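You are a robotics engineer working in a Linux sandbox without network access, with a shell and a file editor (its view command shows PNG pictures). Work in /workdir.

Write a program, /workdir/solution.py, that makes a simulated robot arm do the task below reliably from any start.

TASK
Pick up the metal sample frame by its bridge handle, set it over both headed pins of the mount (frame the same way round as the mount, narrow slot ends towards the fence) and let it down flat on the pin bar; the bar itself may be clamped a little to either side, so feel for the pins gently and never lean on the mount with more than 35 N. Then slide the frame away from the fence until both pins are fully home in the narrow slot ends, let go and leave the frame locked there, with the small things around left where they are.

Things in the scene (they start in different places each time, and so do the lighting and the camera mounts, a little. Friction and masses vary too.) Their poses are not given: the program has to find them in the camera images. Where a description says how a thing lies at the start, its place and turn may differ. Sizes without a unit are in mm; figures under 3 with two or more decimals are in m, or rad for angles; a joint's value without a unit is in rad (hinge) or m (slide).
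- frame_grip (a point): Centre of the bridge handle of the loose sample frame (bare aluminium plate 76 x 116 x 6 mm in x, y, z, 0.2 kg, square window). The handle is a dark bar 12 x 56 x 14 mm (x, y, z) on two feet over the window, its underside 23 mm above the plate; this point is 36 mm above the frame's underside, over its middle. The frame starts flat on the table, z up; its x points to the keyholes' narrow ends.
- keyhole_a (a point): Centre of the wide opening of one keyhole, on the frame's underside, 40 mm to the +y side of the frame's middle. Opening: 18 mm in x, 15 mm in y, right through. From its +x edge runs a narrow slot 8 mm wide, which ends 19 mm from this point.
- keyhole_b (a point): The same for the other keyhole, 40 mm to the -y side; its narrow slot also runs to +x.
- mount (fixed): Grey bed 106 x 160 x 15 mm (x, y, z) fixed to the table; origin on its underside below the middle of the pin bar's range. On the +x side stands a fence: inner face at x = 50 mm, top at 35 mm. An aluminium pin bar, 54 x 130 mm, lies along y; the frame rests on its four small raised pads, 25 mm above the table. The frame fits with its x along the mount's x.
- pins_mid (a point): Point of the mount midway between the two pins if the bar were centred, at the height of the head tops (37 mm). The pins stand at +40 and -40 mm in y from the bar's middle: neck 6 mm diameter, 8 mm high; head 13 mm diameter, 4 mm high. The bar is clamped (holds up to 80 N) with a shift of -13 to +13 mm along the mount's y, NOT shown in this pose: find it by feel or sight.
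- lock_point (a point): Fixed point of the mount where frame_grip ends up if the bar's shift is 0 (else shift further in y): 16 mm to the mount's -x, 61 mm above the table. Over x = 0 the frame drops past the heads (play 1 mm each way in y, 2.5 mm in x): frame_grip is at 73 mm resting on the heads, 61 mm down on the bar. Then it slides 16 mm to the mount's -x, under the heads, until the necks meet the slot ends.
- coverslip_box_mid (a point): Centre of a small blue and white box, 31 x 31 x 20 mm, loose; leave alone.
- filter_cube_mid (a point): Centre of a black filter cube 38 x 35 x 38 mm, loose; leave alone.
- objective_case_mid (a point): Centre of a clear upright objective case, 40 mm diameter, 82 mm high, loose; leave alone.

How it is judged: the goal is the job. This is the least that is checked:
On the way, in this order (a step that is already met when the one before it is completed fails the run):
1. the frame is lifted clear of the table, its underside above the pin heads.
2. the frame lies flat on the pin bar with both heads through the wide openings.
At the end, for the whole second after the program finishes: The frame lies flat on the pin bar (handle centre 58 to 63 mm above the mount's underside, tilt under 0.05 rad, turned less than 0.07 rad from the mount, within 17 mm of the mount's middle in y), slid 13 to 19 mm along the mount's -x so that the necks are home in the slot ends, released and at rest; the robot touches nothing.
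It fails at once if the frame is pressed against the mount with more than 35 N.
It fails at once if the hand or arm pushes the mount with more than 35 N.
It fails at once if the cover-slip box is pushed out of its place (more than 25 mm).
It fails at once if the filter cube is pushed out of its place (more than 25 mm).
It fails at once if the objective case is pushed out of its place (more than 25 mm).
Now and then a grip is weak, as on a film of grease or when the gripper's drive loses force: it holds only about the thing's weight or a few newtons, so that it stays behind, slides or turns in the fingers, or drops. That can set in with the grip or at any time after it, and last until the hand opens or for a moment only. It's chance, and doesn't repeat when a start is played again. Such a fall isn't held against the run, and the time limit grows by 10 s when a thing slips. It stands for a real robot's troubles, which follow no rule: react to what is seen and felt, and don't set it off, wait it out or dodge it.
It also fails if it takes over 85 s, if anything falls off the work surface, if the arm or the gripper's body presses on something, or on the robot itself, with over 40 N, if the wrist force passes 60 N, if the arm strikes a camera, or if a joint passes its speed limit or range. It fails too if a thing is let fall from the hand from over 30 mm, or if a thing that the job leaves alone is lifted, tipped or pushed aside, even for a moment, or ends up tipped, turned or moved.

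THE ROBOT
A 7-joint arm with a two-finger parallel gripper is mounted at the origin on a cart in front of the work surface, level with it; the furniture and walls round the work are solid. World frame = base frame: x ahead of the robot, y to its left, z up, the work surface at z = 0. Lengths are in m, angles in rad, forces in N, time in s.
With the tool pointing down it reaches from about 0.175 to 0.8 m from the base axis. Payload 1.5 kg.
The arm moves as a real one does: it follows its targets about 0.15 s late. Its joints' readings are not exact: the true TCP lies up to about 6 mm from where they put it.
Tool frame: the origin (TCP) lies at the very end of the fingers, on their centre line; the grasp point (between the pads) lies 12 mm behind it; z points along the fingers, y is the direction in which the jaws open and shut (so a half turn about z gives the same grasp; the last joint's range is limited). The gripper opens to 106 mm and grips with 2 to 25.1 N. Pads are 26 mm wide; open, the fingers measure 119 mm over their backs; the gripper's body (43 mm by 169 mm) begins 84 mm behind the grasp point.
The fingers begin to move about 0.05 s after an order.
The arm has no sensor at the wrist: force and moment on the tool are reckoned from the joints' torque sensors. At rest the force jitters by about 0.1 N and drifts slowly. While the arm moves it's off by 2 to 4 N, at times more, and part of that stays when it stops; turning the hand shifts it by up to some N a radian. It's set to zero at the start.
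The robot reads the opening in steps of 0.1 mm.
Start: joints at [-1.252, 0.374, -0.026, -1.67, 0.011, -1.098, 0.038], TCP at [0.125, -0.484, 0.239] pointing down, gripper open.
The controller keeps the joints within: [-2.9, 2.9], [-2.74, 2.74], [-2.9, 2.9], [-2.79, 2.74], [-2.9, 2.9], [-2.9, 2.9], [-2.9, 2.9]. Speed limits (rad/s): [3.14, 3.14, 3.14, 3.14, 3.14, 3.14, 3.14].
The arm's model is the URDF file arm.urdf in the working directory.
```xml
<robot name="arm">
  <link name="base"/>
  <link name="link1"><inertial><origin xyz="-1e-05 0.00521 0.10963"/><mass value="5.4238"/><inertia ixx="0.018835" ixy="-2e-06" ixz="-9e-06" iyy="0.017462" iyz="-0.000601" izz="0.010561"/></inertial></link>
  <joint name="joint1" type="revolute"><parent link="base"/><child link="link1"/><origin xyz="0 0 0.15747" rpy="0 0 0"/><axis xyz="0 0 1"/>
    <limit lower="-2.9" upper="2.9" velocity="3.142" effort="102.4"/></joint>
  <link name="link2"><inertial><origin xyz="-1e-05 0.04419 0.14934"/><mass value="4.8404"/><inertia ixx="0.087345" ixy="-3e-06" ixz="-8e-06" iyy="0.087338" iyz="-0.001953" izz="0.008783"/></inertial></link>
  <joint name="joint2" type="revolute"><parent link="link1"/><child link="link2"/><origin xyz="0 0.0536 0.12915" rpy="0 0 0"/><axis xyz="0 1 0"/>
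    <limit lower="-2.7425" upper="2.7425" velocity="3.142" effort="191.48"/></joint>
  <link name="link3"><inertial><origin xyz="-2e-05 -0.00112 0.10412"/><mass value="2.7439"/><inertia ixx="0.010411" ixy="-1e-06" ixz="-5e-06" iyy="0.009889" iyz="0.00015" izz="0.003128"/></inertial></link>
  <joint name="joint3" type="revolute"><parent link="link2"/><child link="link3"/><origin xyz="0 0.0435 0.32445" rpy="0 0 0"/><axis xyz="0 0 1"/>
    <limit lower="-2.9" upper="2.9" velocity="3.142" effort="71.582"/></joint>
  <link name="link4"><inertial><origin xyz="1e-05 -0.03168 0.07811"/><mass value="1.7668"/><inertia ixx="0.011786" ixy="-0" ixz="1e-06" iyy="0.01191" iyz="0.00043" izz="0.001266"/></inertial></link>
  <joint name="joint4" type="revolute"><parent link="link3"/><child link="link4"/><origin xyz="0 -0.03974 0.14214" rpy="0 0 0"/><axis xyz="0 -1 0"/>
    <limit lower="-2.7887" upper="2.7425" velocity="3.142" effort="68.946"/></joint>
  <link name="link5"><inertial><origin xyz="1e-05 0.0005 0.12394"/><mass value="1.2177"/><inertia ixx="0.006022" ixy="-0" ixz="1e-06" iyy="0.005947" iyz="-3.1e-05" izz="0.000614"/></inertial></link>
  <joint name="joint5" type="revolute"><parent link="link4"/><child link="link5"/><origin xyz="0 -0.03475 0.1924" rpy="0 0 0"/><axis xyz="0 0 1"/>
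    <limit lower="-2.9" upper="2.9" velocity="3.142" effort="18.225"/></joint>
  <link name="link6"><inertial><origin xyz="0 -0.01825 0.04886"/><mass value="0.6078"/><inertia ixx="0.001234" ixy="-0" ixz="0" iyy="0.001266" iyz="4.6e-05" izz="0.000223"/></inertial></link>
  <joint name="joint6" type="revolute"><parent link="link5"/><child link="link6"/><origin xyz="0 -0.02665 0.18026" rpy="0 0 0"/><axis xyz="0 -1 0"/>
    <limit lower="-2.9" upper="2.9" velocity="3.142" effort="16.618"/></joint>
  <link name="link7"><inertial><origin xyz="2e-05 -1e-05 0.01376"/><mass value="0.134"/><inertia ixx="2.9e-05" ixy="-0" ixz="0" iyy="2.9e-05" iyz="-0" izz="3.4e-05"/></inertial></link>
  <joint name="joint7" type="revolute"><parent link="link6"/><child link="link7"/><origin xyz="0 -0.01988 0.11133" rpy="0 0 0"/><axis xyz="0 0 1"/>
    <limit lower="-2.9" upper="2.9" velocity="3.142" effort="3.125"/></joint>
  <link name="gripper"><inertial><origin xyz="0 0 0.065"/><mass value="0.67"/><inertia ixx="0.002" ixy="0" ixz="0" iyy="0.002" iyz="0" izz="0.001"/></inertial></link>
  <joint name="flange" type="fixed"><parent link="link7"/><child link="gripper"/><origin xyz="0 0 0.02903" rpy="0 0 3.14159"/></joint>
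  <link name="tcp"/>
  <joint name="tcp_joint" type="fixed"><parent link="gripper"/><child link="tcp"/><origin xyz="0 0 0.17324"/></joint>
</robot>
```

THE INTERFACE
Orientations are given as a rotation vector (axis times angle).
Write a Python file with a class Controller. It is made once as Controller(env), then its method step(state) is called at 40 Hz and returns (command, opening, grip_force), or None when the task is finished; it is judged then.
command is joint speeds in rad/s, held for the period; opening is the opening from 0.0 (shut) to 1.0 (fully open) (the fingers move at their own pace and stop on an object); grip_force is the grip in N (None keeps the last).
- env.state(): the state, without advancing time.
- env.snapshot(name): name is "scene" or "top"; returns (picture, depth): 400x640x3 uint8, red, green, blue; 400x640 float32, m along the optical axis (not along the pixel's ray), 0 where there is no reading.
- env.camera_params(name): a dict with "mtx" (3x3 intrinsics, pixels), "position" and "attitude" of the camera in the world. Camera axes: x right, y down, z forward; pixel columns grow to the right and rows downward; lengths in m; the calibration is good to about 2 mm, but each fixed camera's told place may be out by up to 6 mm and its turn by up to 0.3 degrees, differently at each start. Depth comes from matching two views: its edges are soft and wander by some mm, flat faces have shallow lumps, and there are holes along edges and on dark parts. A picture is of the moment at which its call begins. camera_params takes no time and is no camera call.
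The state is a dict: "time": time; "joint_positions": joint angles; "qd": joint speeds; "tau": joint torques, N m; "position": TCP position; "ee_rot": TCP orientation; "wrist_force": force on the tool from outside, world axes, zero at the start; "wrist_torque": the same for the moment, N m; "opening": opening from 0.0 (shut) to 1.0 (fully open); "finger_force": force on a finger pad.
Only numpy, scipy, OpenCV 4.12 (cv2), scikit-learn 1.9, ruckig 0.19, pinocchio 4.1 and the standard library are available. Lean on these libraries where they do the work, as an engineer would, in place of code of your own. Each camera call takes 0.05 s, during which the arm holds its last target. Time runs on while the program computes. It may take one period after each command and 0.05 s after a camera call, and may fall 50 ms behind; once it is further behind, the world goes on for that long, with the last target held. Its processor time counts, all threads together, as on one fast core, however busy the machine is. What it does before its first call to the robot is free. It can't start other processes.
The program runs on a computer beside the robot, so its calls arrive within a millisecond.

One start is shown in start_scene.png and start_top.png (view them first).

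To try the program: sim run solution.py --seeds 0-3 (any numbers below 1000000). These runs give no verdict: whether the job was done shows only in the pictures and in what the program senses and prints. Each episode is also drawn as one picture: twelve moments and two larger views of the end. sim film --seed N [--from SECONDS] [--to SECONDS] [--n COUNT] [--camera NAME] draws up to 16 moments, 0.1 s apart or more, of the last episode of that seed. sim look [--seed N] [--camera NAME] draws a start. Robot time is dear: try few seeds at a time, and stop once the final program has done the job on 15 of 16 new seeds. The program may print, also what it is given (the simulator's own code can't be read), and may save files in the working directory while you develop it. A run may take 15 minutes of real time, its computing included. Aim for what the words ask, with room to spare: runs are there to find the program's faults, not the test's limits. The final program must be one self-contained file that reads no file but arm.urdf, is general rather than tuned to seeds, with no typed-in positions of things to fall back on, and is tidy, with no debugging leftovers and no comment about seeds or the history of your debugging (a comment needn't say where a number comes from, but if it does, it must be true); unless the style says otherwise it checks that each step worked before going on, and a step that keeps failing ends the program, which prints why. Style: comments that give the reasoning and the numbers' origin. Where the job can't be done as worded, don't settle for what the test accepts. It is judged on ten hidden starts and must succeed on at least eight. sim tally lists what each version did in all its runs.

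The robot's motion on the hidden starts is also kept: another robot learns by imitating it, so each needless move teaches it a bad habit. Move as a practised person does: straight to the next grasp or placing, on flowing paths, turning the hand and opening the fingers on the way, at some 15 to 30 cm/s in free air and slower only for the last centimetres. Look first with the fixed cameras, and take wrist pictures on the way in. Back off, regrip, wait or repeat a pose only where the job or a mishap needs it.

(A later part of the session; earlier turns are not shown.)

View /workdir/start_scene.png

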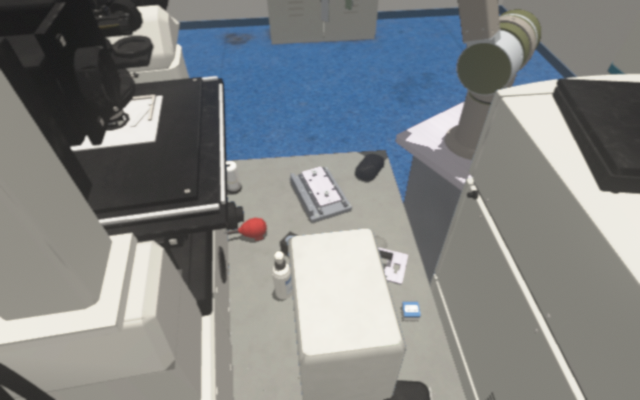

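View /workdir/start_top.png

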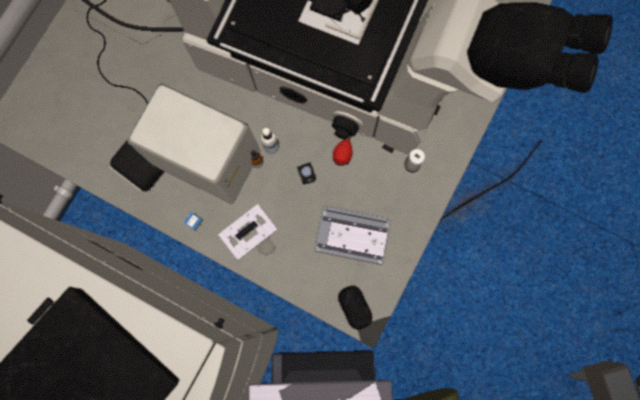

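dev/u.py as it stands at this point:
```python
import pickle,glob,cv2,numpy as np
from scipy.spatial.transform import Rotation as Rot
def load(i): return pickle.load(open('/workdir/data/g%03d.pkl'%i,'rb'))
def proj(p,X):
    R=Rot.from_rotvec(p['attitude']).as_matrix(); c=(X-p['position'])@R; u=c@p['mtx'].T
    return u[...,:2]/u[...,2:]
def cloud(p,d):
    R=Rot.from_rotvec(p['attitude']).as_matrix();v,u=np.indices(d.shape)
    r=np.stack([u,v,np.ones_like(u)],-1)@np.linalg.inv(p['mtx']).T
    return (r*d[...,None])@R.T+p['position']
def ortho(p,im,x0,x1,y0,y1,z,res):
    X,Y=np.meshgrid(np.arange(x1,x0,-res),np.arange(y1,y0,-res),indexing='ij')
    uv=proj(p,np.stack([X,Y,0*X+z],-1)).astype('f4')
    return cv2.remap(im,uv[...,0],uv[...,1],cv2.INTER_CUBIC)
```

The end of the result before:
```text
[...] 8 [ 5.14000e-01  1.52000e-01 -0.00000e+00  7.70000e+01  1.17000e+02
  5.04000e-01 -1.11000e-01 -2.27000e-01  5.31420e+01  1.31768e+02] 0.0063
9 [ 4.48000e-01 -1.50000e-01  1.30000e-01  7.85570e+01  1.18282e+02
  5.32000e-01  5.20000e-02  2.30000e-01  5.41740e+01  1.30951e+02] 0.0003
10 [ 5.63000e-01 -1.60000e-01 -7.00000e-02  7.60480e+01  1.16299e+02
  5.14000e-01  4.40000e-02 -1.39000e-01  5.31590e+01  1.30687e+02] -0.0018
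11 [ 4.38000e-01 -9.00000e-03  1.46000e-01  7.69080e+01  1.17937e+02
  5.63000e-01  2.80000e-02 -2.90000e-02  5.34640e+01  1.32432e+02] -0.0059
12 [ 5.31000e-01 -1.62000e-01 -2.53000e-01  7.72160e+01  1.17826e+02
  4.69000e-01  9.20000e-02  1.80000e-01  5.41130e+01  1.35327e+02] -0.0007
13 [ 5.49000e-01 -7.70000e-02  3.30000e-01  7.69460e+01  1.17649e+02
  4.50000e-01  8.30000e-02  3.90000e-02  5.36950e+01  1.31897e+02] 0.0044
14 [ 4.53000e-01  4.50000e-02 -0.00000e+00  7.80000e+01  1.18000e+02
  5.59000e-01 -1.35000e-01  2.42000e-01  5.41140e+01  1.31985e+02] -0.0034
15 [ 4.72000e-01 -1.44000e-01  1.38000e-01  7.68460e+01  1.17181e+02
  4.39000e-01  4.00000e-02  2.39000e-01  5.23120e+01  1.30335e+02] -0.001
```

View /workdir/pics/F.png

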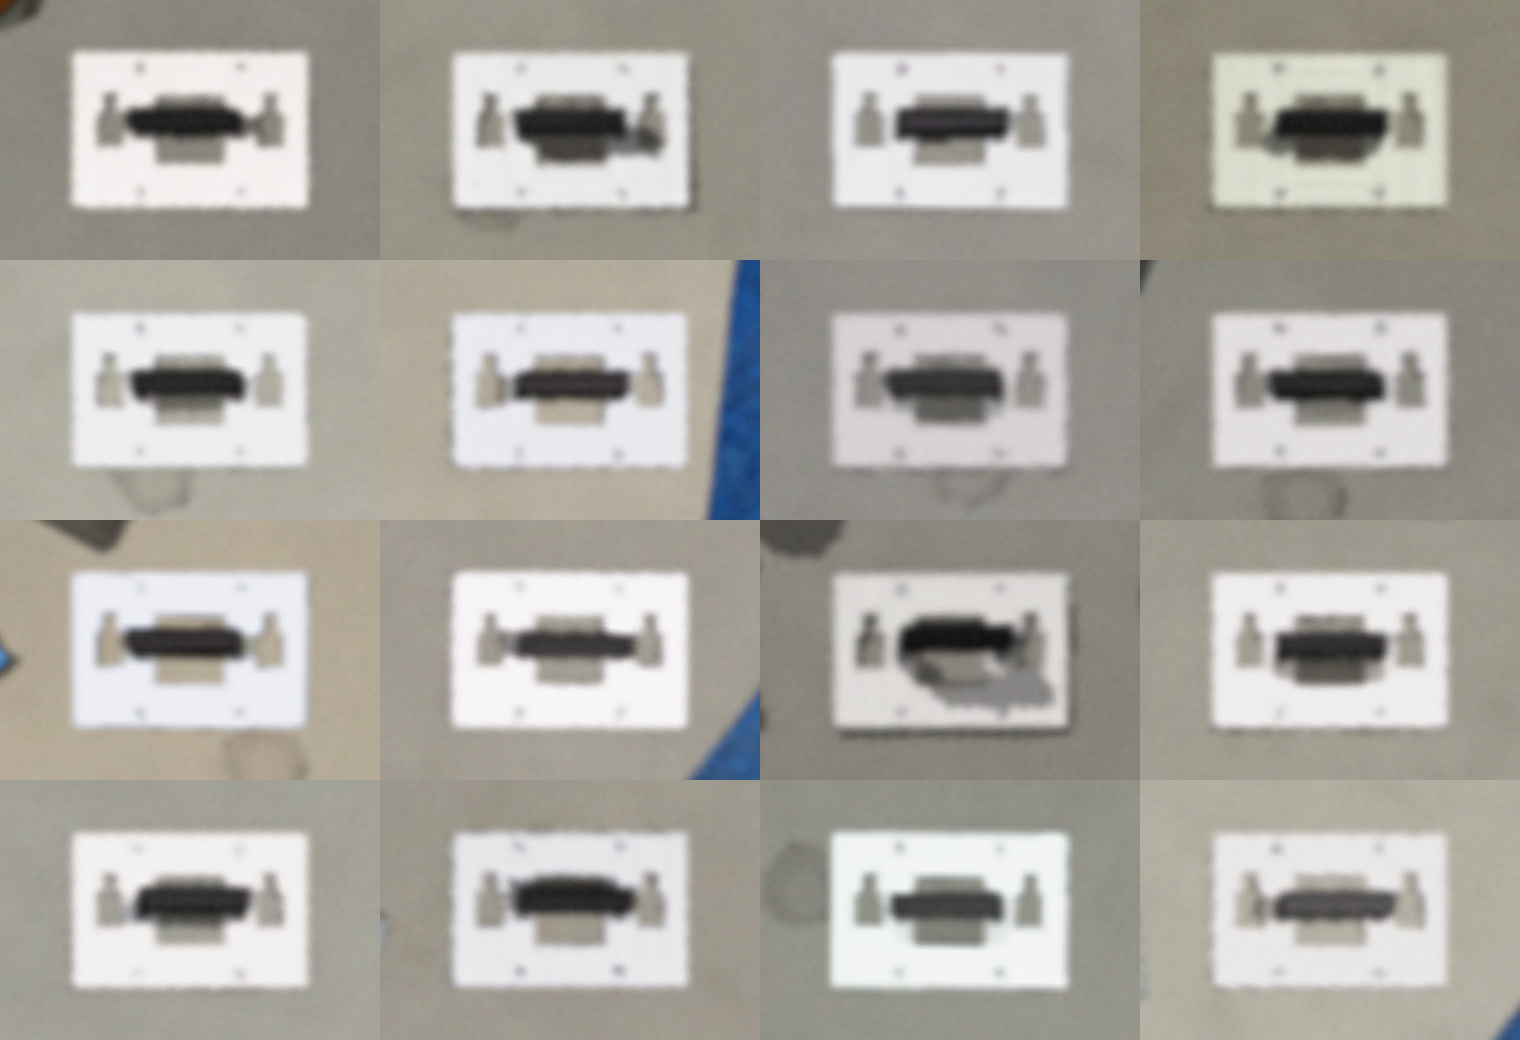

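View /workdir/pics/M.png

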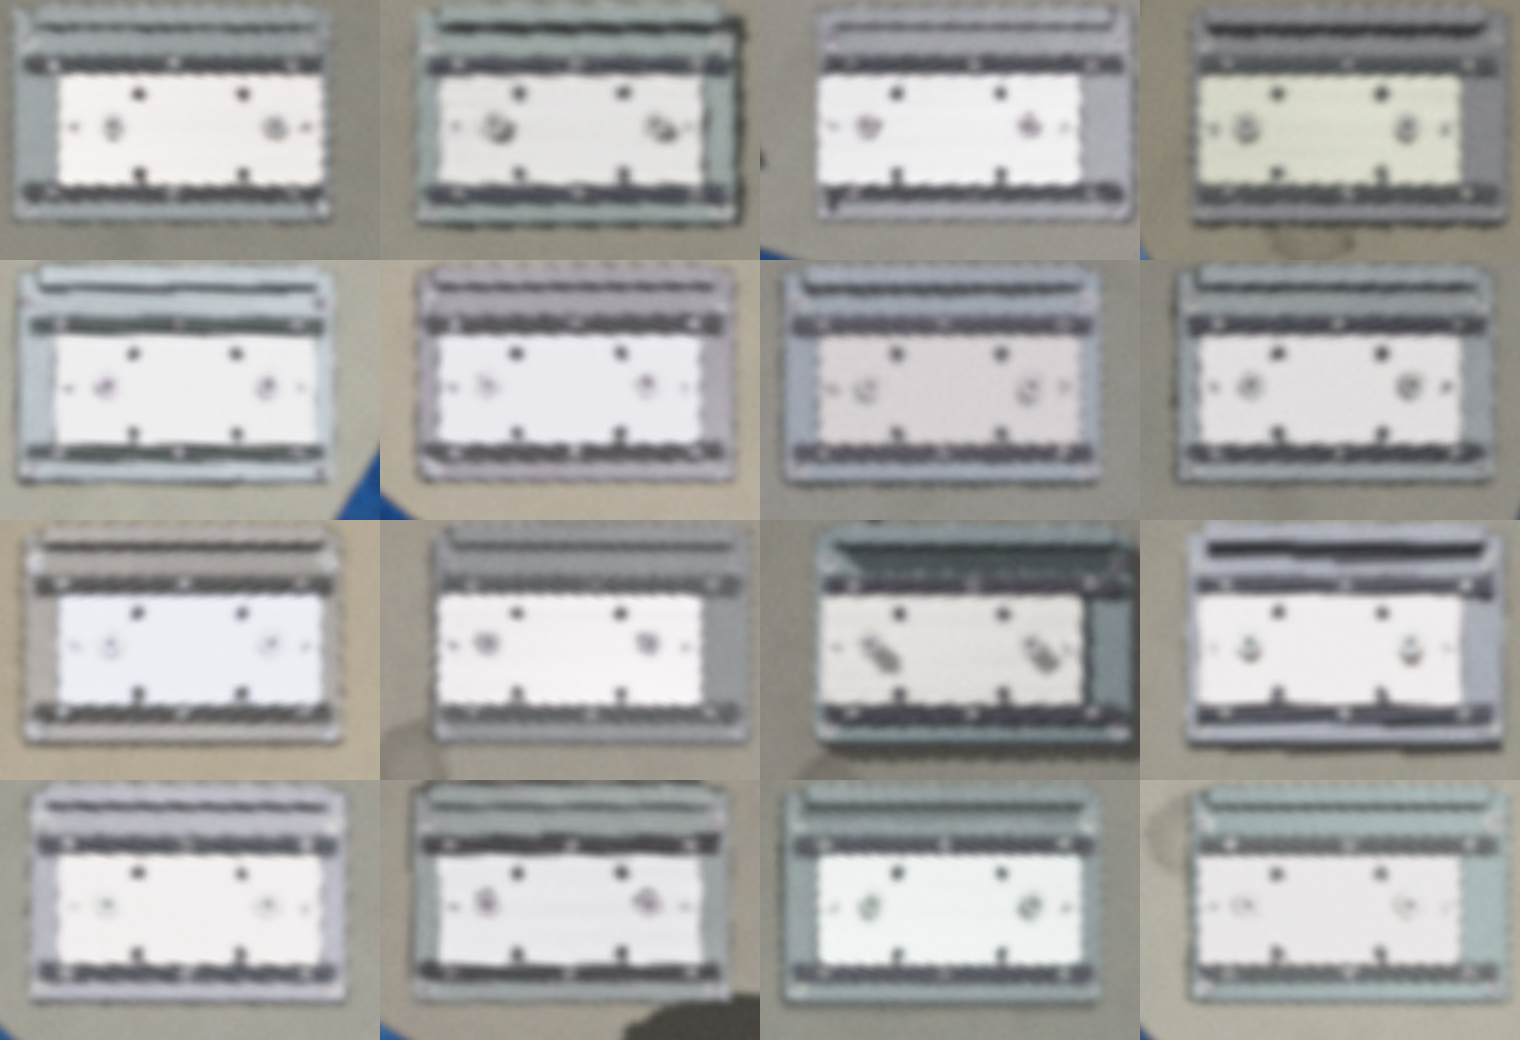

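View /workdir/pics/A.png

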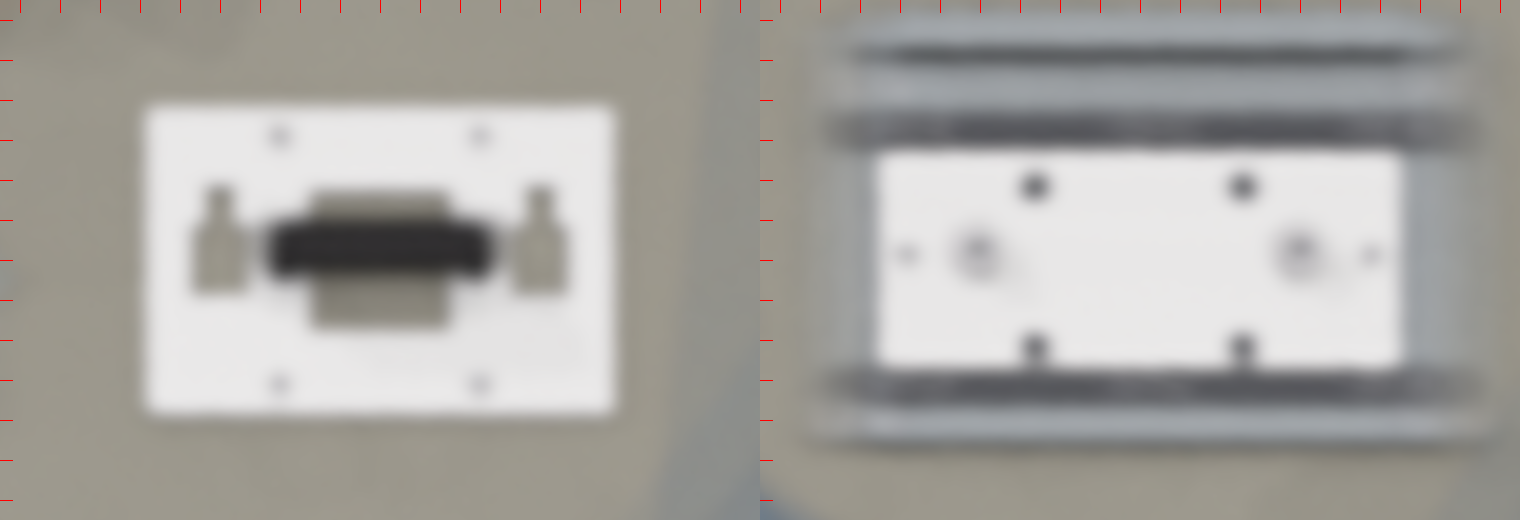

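```bash
cd /workdir; cat > dev/per.py <<'E'
import cv2
import numpy as np
from scipy.spatial.transform import Rotation

MM = 1e-3
BLUR = 2.3


def turn(rotvec):
    return Rotation.from_rotvec(rotvec).as_matrix()


def yawed(angle):
    return turn([0.0, 0.0, angle])


def yaw_of(R):
    return np.arctan2(R[1, 0], R[0, 0])


def band(u, lo, hi):
    return 0.5 * (np.tanh((u - lo) / BLUR) - np.tanh((u - hi) / BLUR))


def frame_look(at):
    x, y = at(6)
    side = np.abs(y)
    plate = (band(x, -38, 38) * band(y, -58, 58) - band(x, -18, 18) * band(y, -18, 18)
             - band(x, -9, 9) * band(side, 32.5, 47.5) - band(x, 9, 19) * band(side, 36, 44))
    x, y = at(43)
    x1, y1 = at(29)
    handle = (band(x, -6 + np.minimum(x - x1, 0), 6 + np.maximum(x - x1, 0))
              * band(y, -28 + np.minimum(y - y1, 0), 28 + np.maximum(y - y1, 0)))
    x, y = at(14)
    handle = np.maximum(handle, band(x, -6, 6) * band(np.abs(y), 20, 28))
    plate = plate * (1 - handle)
    return [plate, handle, 1 - plate - handle]


def bar_look(at):
    x, y = at(24)
    across, along = band(x, -29, 25), band(y, -65, 65)
    pads = (band(x, 14, 19) + band(x, -26.5, -21.5)) * band(np.abs(y), 23.5, 28.5)
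    x1, y1 = at(34)
    heads = band(x1, -6, 6) * band(np.abs(y1), 34, 46)
    ends, rails = across * (1 - along), 1 - across
    return [across * along, pads, heads, ends * (y > 0), ends * (y <= 0), rails * (x > 0), rails * (x <= 0)]


class View:
    def __init__(self, env, shots=1):
        cam = env.camera_params("top")
        self.K, self.eye, self.R = cam["mtx"], np.array(cam["position"]), turn(cam["attitude"])
        pictures = [env.snapshot("top") for _ in range(shots)]
        self.grey = np.mean([p[0] for p in pictures], axis=(0, 3), dtype=np.float32)
        depth = pictures[0][1]
        v, u = np.indices(depth.shape)
        self.rays = (np.dstack([u, v, np.ones_like(u)]) @ (self.R @ np.linalg.inv(self.K)).T).astype(np.float32)
        self.height = np.where(depth > 0, self.eye[2] + self.rays[..., 2] * depth, np.nan).astype(np.float32)

    def pixels(self, points):
        u = (points - self.eye) @ self.R @ self.K.T
        return (u[..., :2] / u[..., 2:]).astype(np.float32)

    def sample(self, image, points, mode=cv2.INTER_LINEAR):
        uv = self.pixels(points)
        return cv2.remap(image, uv[..., 0], uv[..., 1], mode, borderMode=cv2.BORDER_REPLICATE)

    def caster(self, rays, p, R):
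        eye = ((self.eye - p) @ R / MM).astype(np.float32)
        d = rays @ R.astype(np.float32)
        sx, sy = d[:, 0] / d[:, 2], d[:, 1] / d[:, 2]
        return lambda z: (eye[0] + sx * (z - eye[2]), eye[1] + sy * (z - eye[2]))

    def patch(self, p, R, z, box):
        x0, x1, y0, y1 = box
        corners = p + np.array([[x0, y0, z], [x1, y0, z], [x1, y1, z], [x0, y1, z]]) * MM @ R.T
        mask = np.zeros(self.grey.shape, np.uint8)
        cv2.fillConvexPoly(mask, np.round(self.pixels(corners)).astype(np.int32), 1)
        return mask > 0

    def candidates(self, look, shades, z, box, count):
        cell = 3 * MM
        gx, gy = np.meshgrid(np.arange(0.2, 0.8, cell), np.arange(-0.4, 0.4, cell), indexing="ij")
        points = np.dstack([gx, gy, np.full_like(gx, z * MM)])
        grey = self.sample(self.grey, points)
        height = np.nan_to_num(self.sample(self.height, points, cv2.INTER_NEAREST), nan=0.0)
        low = cv2.blur((np.abs(height - 0.025) < 0.05).astype(np.float32), (21, 21)) > 0.8
        tx, ty = (np.indices((57, 57), dtype=np.float32) - 28) * 3
        best, angle = np.full(grey.shape, -1.0), np.zeros(grey.shape)
        for a in np.arange(-np.pi / 2, np.pi / 2, np.pi / 24):
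            x, y = np.cos(a) * tx + np.sin(a) * ty, np.cos(a) * ty - np.sin(a) * tx
            inside = ((x > box[0]) & (x < box[1]) & (y > box[2]) & (y < box[3])).astype(np.float32)
            t = sum(s * c for s, c in zip(shades, look(lambda _: (x, y))))
            t = ((t - np.average(t, weights=inside)) * inside).astype(np.float32)
            mean = cv2.filter2D(grey, -1, inside)
            spread = cv2.filter2D(grey * grey, -1, inside) - mean ** 2 / inside.sum()
            score = cv2.filter2D(grey, -1, t) / np.sqrt((np.maximum(spread, 0) + 100 * inside.sum()) * (t * t).sum())
            angle[score > best] = a
            best = np.maximum(best, score)
        best[~low] = -1
        found = []
        for _ in range(count):
            i, j = np.unravel_index(best.argmax(), best.shape)
            found.append((best[i, j], np.array([gx[i, j], gy[i, j], 0.0]), yawed(angle[i, j])))
            best[max(i - 10, 0):i + 11, max(j - 10, 0):j + 11] = -1
        return found

    def fit(self, look, p, R, mask, free=(0, 1, 5), rounds=8):
        rays, seen = self.rays[mask], self.grey[mask]
        weight = np.ones_like(seen)
        unit = np.array([MM, MM, MM, 0.02, 0.02, 0.02])
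        nudge = np.diag(unit)[list(free)]
        def draw(d):
            return np.stack(look(self.caster(rays, p + d[:3], turn(d[3:]) @ R)), 1)
        def solve(A, b):
            Aw = (A * weight[:, None]).astype(float)
            return np.linalg.solve(Aw.T @ A + 1e-3 * np.eye(A.shape[1]), Aw.T @ b)
        for k in range(rounds):
            A = draw(np.zeros(6))
            shades = solve(A, seen)
            error = seen - A @ shades
            scale = max(3 * np.median(np.abs(error)), 8)
            weight = 1 / (1 + (error / scale) ** 2)
            J = np.stack([(draw(0.2 * d) - A) @ shades / 0.2 for d in nudge], 1)
            d = np.clip(solve(np.hstack([J, A]), error)[:len(free)], -3, 3) @ nudge
            p, R = p + d[:3], turn(d[3:]) @ R
        return p, R, np.mean(np.log1p((error / 10) ** 2)), shades
E
cat > dev/t1.py <<'E'
from u import *
from per import *
import per,time
class Env:
    def __init__(s,i): s.d=load(i);s.k=0
    def camera_params(s,c): return s.d[c+'_p']
    def snapshot(s,c): s.k+=1; return s.d[c][s.k%4]
np.set_printoptions(precision=2,suppress=True,linewidth=200)
cv2.setNumThreads(1)
rows=[];S=[]
for i in range(16):
    e=Env(i);t=time.time();v=View(e,2)
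    cf=v.candidates(frame_look,[1,0,.5],6,(-44,44,-64,64),2)
    cm=v.candidates(bar_look,[1,0,.8,.5,.5,.1,.1],24,(-36,32,-69,69),2);t1=time.time()
    out=[];row=[]
    for look,c,z,box in((frame_look,cf,6,(-44,44,-64,64)),(bar_look,cm,24,(-33,29,-69,69))):
        _,p,R=c[0];r=[]
        for f in(0,np.pi):
            q,Q=p,R@yawed(f)
            for n in(4,5): q,Q,cost,sh=v.fit(look,q,Q,v.patch(q,Q,z,box),rounds=n)
            r.append((cost,q,Q,sh))
        cost,q,Q,sh=min(r,key=lambda a:a[0]);m=v.patch(q,Q,z,box)
        qz,_,_,_=v.fit(look,q,Q,m,(0,1,2,5))
        q6,Q6,_,_=v.fit(look,q,Q,m,(0,1,3,4,5))
        out+=[np.array([c[0][0],c[1][0],r[0][0],r[1][0]]),q[:2]*1e3,round(yaw_of(Q),3),round(qz[2]*1e3,1),Q6[:2,2]]
        S.append(qz[2])
        img=v.grey.copy();img[m]=128+2*(v.grey[m]-np.stack(look(v.caster(v.rays[m],q,Q)),1)@sh)
        u0,v0=v.pixels(q).astype(int);row.append(img[v0-30:v0+30,u0-40:u0+40])
    rows.append(np.hstack(row))
    h=v.height[150:300,200:420];tz=np.median(h[np.abs(h)<.015]);S.append(tz)
    print(i,*out,'tz %.1f'%(tz*1e3),'%.2f %.2f'%(t1-t,time.time()-t1))
print(np.corrcoef(np.reshape(S,(-1,3)).T))
cv2.imwrite('pics/r.png',cv2.resize(np.vstack([np.hstack(rows[i:i+3]) for i in range(0,15,3)]).clip(0,255).astype('u1'),None,fx=3,fy=3,interpolation=0))
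E
python dev/t1.py
```

View /workdir/pics/r.png

```text
0 [0.9  0.41 0.44 0.58] [574.3   66.49] -0.353 16.5 [-0.05 -0.02] [0.8  0.62 0.47 0.52] [ 474.44 -118.91] 0.215 21.2 [-0.09  0.01] tz 4.7 1.18 0.14
1 [0.88 0.42 0.67 0.77] [508.79  89.19] 0.342 11.3 [-0.04 -0.05] [0.78 0.66 0.39 0.47] [ 557.88 -144.22] 0.079 7.5 [-0.14 -0.05] tz 2.8 1.06 0.14
2 [0.93 0.42 0.32 0.46] [552.21 -97.02] -0.006 8.5 [-0.04  0.02] [0.78 0.66 0.37 0.46] [459.03 103.65] -0.189 19.2 [-0.1  -0.05] tz -1.3 1.01 0.13
3 [0.9  0.46 0.46 0.6 ] [ 500.71 -110.05] -0.271 -0.1 [-0.03  0.04] [0.8  0.62 0.31 0.34] [503.66 101.02] -0.219 -0.2 [-0.17  0.06] tz 3.5 1.09 0.15
4 [0.91 0.52 0.32 0.43] [497.9  109.93] 0.237 2.0 [-0.03 -0.04] [0.85 0.78 0.4  0.43] [ 481.92 -158.6 ] 0.015 9.9 [-0.1  -0.02] tz -9.0 1.06 0.16
5 [0.91 0.57 0.28 0.39] [ 424.75 -153.67] -0.411 0.7 [-0.02  0.05] [0.85 0.73 0.25 0.36] [441.26  54.76] 0.145 6.4 [-0.1   0.06] tz -0.4 1.05 0.15
6 [0.91 0.53 0.36 0.48] [496.4  126.74] 0.113 3.7 [-0.04 -0.01] [0.84 0.75 0.22 0.28] [ 462.18 -104.97] 0.246 -1.1 [-0.11 -0.09] tz -3.9 1.06 0.13
7 [0.9  0.5  0.31 0.46] [512.4   99.35] -0.067 5.7 [-0.04 -0.02] [0.81 0.66 0.27 0.39] [ 467.32 -132.06] -0.17 1.2 [-0.12 -0.02] tz -2.5 1.05 0.14
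8 [0.9  0.52 0.29 0.41] [514.47 151.81] -0.004 8.6 [-0.05 -0.02] [0.85 0.67 0.26 0.35] [ 505.52 -111.05] -0.225 19.0 [-0.1   0.05] tz 6.1 1.08 0.15
9 [0.93 0.45 0.36 0.48] [ 448.03 -150.27] 0.119 17.8 [-0.01  0.04] [0.8  0.62 0.35 0.49] [533.76  53.27] 0.225 19.3 [-0.12  0.02] tz -0.1 1.05 0.14
10 [0.76 0.49 0.83 0.91] [ 563.46 -159.55] -0.068 2.5 [-0.03 -0.02] [0.81 0.63 0.44 0.51] [515.87  43.13] -0.141 5.9 [-0.25 -0.1 ] tz -1.6 1.06 0.10
11 [0.91 0.49 0.48 0.61] [438.05  -9.05] 0.146 11.9 [-0.04 -0.  ] [0.82 0.67 0.38 0.43] [565.36  28.41] -0.034 15.0 [-0.28 -0.07] tz -6.2 1.14 0.13
12 [0.91 0.53 0.38 0.51] [ 530.59 -162.26] -0.249 11.5 [-0.04  0.04] [0.83 0.69 0.29 0.38] [470.45  93.13] 0.173 17.6 [-0.09  0.01] tz -1.3 1.11 0.15
13 [0.84 0.44 0.31 0.45] [549.17 -77.58] 0.329 7.4 [0.02 0.04] [0.82 0.72 0.3  0.47] [451.8   83.63] 0.041 9.2 [-0.04  0.02] tz 4.2 1.07 0.15
14 [0.92 0.43 0.41 0.55] [452.36  45.16] -0.005 19.6 [-0.03 -0.02] [0.83 0.63 0.33 0.41] [ 560.52 -134.39] 0.244 18.9 [-0.14  0.02] tz -4.2 0.78 0.11
15 [0.91 0.58 0.22 0.33] [ 472.19 -144.37] 0.137 2.1 [-0.03  0.01] [0.85 0.72 0.18 0.27] [440.6   40.98] 0.239 7.6 [-0.11  0.01] tz -1.2 0.77 0.10
[[1.   0.77 0.1 ]
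 [0.77 1.   0.12]
 [0.1  0.12 1.  ]]
```

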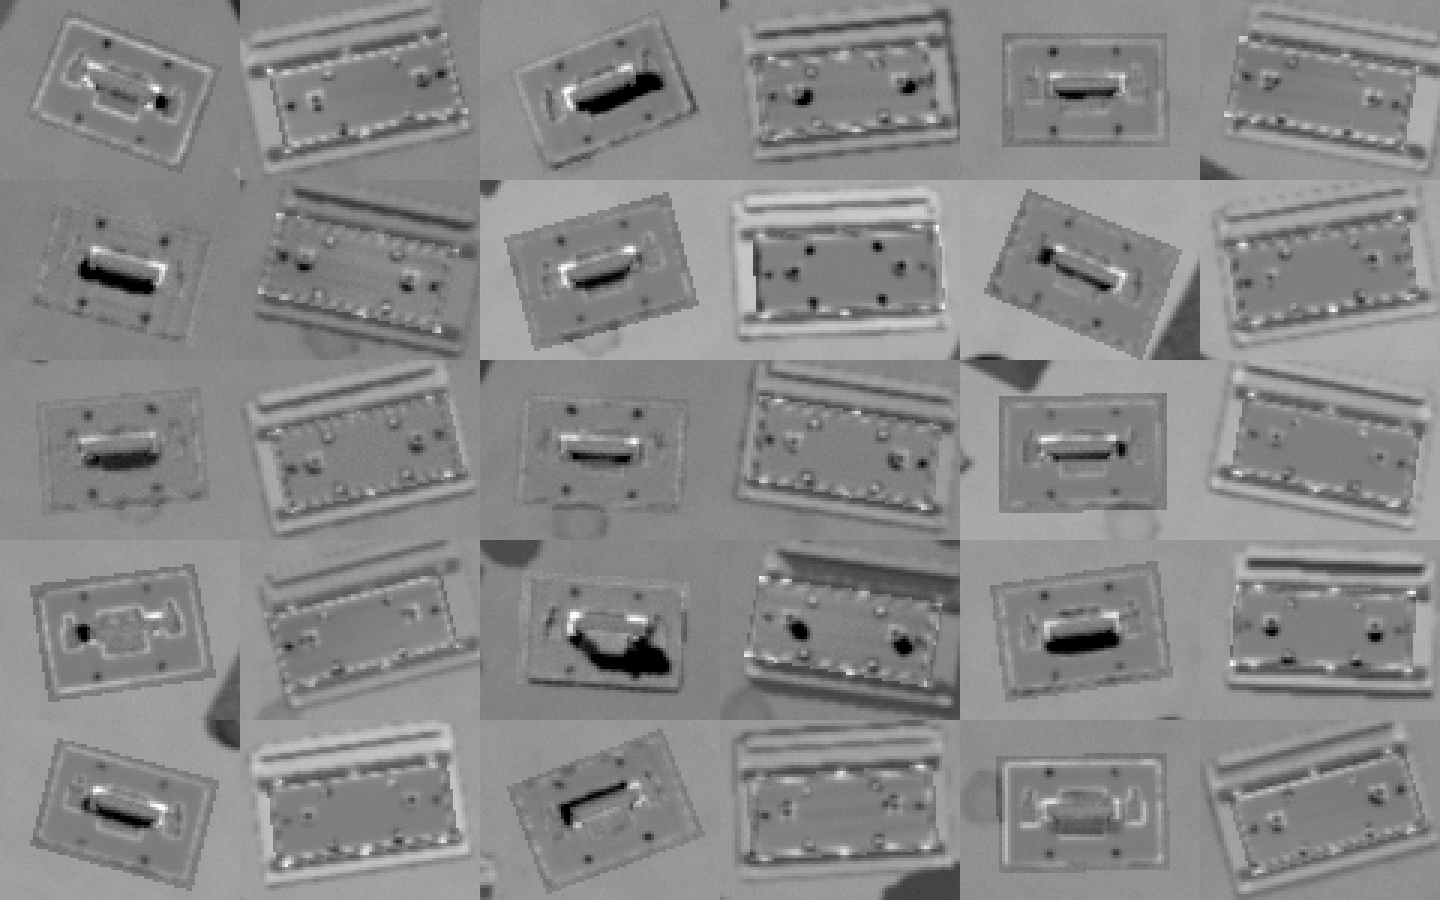

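```bash
cd /workdir; sed -i 's/cell = 3 \* MM/cell = 5 * MM/; s/(21, 21)/(13, 13)/; s/(np.indices((57, 57), dtype=np.float32) - 28) \* 3/(np.indices((33, 33), dtype=np.float32) - 16) * 5/; s/max(i - 10, 0):i + 11, max(j - 10, 0):j + 11/max(i - 6, 0):i + 7, max(j - 6, 0):j + 7/' dev/per.py; python dev/t1.py | cut -c1-200 | head -16
cat > dev/e1_tail.py <<'E'
import pinocchio as pin, ruckig, pickle
DT=.025
def down(a): return yawed(a)@np.array([[0,1,0],[1,0,0],[0,0,-1.]])
class Controller:
    def __init__(s,env):
        s.model=pin.buildModelFromUrdf('arm.urdf');s.data=s.model.createData();s.tcp=s.model.getFrameId('tcp')
        s.env=env;s.s=env.state();s.q=np.array(s.s['joint_positions']);s.p,s.R=s.fk();s.sw=s.q[2];s.op=1.;s.grip=25.
        s.job=s.run();s.log=[];s.tag='';s.pics=[]
    def fk(s):
        pin.framesForwardKinematics(s.model,s.data,s.q);M=s.data.oMf[s.tcp];return M.translation.copy(),M.rotation.copy()
    def step(s,st):
        s.s=st
        try: next(s.job)
        except StopIteration:
            pickle.dump((s.log,s.pics),open('/workdir/data/e1.pkl','wb'));return None
        q0=s.q.copy()
        for _ in range(2):
            p,R=s.fk();J=pin.computeFrameJacobian(s.model,s.data,s.q,s.tcp,pin.LOCAL_WORLD_ALIGNED)
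            s.q=s.q+np.linalg.solve(np.vstack([J,np.eye(7)[2]]),np.r_[s.p-p,pin.log3(s.R@R.T),s.sw-s.q[2]])
        s.log.append(dict(st,pref=s.p.copy(),qref=s.q.copy(),tag=s.tag,op=s.op))
        return (s.q-q0)/DT,s.op,s.grip
    def move(s,p,R,T,sw=None,op=None):
        p0,R0,s0,o0=s.p,s.R,s.sw,s.op;w=pin.log3(R@R0.T);n=int(T/DT)
        for k in range(1,n+1):
            u=k/n;u=u**3*(10-15*u+6*u*u);s.p=p0+u*(p-p0);s.R=turn(u*w)@R0
            if sw is not None:s.sw=s0+u*(sw-s0)
            if op is not None:s.op=o0+u*(op-o0)
            yield
    def wait(s,T):
        for _ in range(int(T/DT)): yield
    def pic(s): s.pics.append([(s.env.snapshot(c),s.env.camera_params(c)) for c in('top','scene')]+[s.s])
    def run(s):
        v=View(s.env,2);r=[]
        for look,sh,z,box in((frame_look,[1,0,.5],6,(-44,44,-64,64)),(bar_look,[1,0,.8,.5,.5,.1,.1],24,(-33,29,-69,69))):
            _,q,Q=v.candidates(look,sh,z,box,1)[0]
            for n in(4,5): q,Q,cost,sh=v.fit(look,q,Q,v.patch(q,Q,z,box),rounds=n)
            r.append((q,yaw_of(Q)))
        (pf,af),(pm,am)=r;print(r,s.env.state()['time']);Z=np.array([0,0,1.])
        s.tag='app';yield from s.move(pf+.09*Z,down(af+np.pi*0) if (down(af)[:,0]@s.R[:,0]>0) else down(af+np.pi),3.5,.8,.45)
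        flip=s.R[:2,1]@[np.cos(af),np.sin(af)]<0
        s.pic()
        s.tag='dn';yield from s.move(pf+.024*Z,s.R,1.);yield from s.wait(.5)
        s.tag='close'
        for k in range(50): s.op=max(0,s.op-.01);yield
        yield from s.wait(.3);s.pic()
        s.tag='lift';yield from s.move(pf+.08*Z,s.R,.8);yield from s.wait(.5);s.pic()
        s.tag='carry';yield from s.move(pm+.07*Z,down(am+np.pi*flip),1.5);yield from s.wait(.5);s.pic()
        s.tag='feel';f0=s.s['wrist_force']
        while s.s['wrist_force'][2]-f0[2]<8 and s.p[2]>.04: s.p=s.p-Z*.01*DT;yield
        s.tag='hold';yield from s.wait(.6);s.pic()
        if s.s['position'][2]<.054:
            s.tag='up';yield from s.move(s.p+Z*.001,s.R,.3);yield from s.wait(.3)
            s.tag='slide';f0=s.s['wrist_force'];X=yawed(am)[:,0];n=0
            while (s.s['wrist_force']-f0)@X<8 and n<100: s.p=s.p-X*.01*DT;n+=1;yield
            s.tag='hold';yield from s.wait(.6)
        s.tag='open';s.op=.4;yield from s.wait(.6)
        s.tag='ret';yield from s.move(s.p+.08*Z,s.R,1);s.pic()
E
cat dev/per.py dev/e1_tail.py > dev/e1.py; time sim run dev/e1.py --seeds 0; ls pics
```

```text
0 [0.9  0.41 0.44 0.58] [574.3   66.49] -0.353 16.5 [-0.05 -0.02] [0.79 0.63 0.47 0.53] [ 474.23 -118.96] 0.217 21.2 [-0.09  0.01] tz 4.7 0.26 0.12
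1 [0.88 0.42 0.66 0.76] [508.8  89.2] 0.342 11.3 [-0.04 -0.05] [0.74 0.69 0.44 0.5 ] [ 557.86 -143.84] 0.079 7.5 [-0.14 -0.05] tz 2.8 0.23 0.14
2 [0.87 0.41 0.32 0.46] [552.21 -97.02] -0.006 8.5 [-0.04  0.02] [0.77 0.64 0.36 0.46] [459.09 103.65] -0.189 19.2 [-0.1  -0.05] tz -1.3 0.27 0.15
3 [0.91 0.47 0.46 0.59] [ 500.71 -110.05] -0.271 -0.1 [-0.03  0.04] [0.78 0.63 0.31 0.34] [503.66 101.02] -0.219 -0.2 [-0.17  0.06] tz 3.5 0.28 0.15
4 [0.91 0.51 0.32 0.43] [497.9  109.93] 0.237 2.0 [-0.03 -0.04] [0.83 0.77 0.3  0.35] [ 481.89 -157.66] 0.016 9.2 [-0.09 -0.03] tz -9.0 0.27 0.11
5 [0.91 0.56 0.28 0.39] [ 424.75 -153.67] -0.411 0.7 [-0.02  0.05] [0.84 0.69 0.26 0.35] [441.23  54.75] 0.145 6.6 [-0.1   0.06] tz -0.4 0.26 0.10
6 [0.85 0.52 0.36 0.48] [496.4  126.74] 0.113 3.7 [-0.04 -0.01] [0.84 0.75 0.28 0.32] [ 462.26 -105.19] 0.246 -0.6 [-0.11 -0.09] tz -3.9 0.21 0.10
7 [0.89 0.5  0.3  0.45] [512.4   99.35] -0.067 5.7 [-0.04 -0.02] [0.79 0.72 0.27 0.36] [ 467.34 -132.1 ] -0.171 1.2 [-0.12 -0.02] tz -2.5 0.22 0.10
8 [0.88 0.54 0.29 0.41] [514.47 151.81] -0.004 8.6 [-0.05 -0.02] [0.85 0.66 0.26 0.35] [ 505.47 -111.04] -0.225 19.0 [-0.1   0.05] tz 6.1 0.24 0.09
9 [0.91 0.44 0.36 0.48] [ 448.02 -150.22] 0.119 17.8 [-0.01  0.04] [0.81 0.59 0.35 0.49] [533.9   53.29] 0.226 19.3 [-0.12  0.02] tz -0.1 0.22 0.10
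10 [0.77 0.49 0.83 0.91] [ 563.46 -159.55] -0.068 2.5 [-0.03 -0.02] [0.81 0.6  0.44 0.51] [515.87  43.14] -0.141 5.9 [-0.25 -0.1 ] tz -1.6 0.22 0.12
11 [0.9  0.49 0.49 0.62] [438.06  -9.06] 0.146 11.9 [-0.04 -0.  ] [0.83 0.73 0.38 0.43] [565.35  28.39] -0.034 15.8 [-0.27 -0.07] tz -6.2 0.24 0.13
12 [0.87 0.53 0.39 0.51] [ 530.56 -162.3 ] -0.249 11.5 [-0.04  0.04] [0.83 0.67 0.29 0.38] [470.45  93.13] 0.173 17.6 [-0.09  0.01] tz -1.3 0.27 0.10
13 [0.82 0.45 0.31 0.45] [549.16 -77.58] 0.329 7.4 [0.02 0.04] [0.8  0.71 0.35 0.5 ] [451.81  83.99] 0.04 9.1 [-0.04  0.02] tz 4.2 0.21 0.12
14 [0.92 0.43 0.41 0.54] [452.36  45.24] -0.005 19.6 [-0.03 -0.02] [0.83 0.62 0.33 0.41] [ 560.61 -134.36] 0.245 18.9 [-0.14  0.02] tz -4.2 0.23 0.11
15 [0.88 0.59 0.22 0.33] [ 472.19 -144.37] 0.137 2.1 [-0.03  0.01] [0.85 0.71 0.18 0.27] [440.6   40.98] 0.239 7.6 [-0.11  0.01] tz -1.2 0.28 0.11
seed 0: ran (15.17 s, 0.1 s of it while the program computed)
  peaks (forces smoothed over 0.04 s; joint_speed as a share of its limit): {'wrist_N': 16.34, 'joint_speed': 0.48}
  printed:
    [(array([0.57429783, 0.06648792, 0.        ]), np.float64(-0.35344978985461656)), (array([ 0.47457883, -0.11887446,  0.        ]), np.float64(0.21415127799667197))] 0.2
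seed 0 drawn, picture: /workdir/pics/film_17_0.png
1 run
A.png
F.png
M.png
all_scene.png
all_top.png
film_17_0.png
h.png
o.png
r.png
z.png

real	0m37.726s
user	0m0.040s
sys	0m0.005s
```

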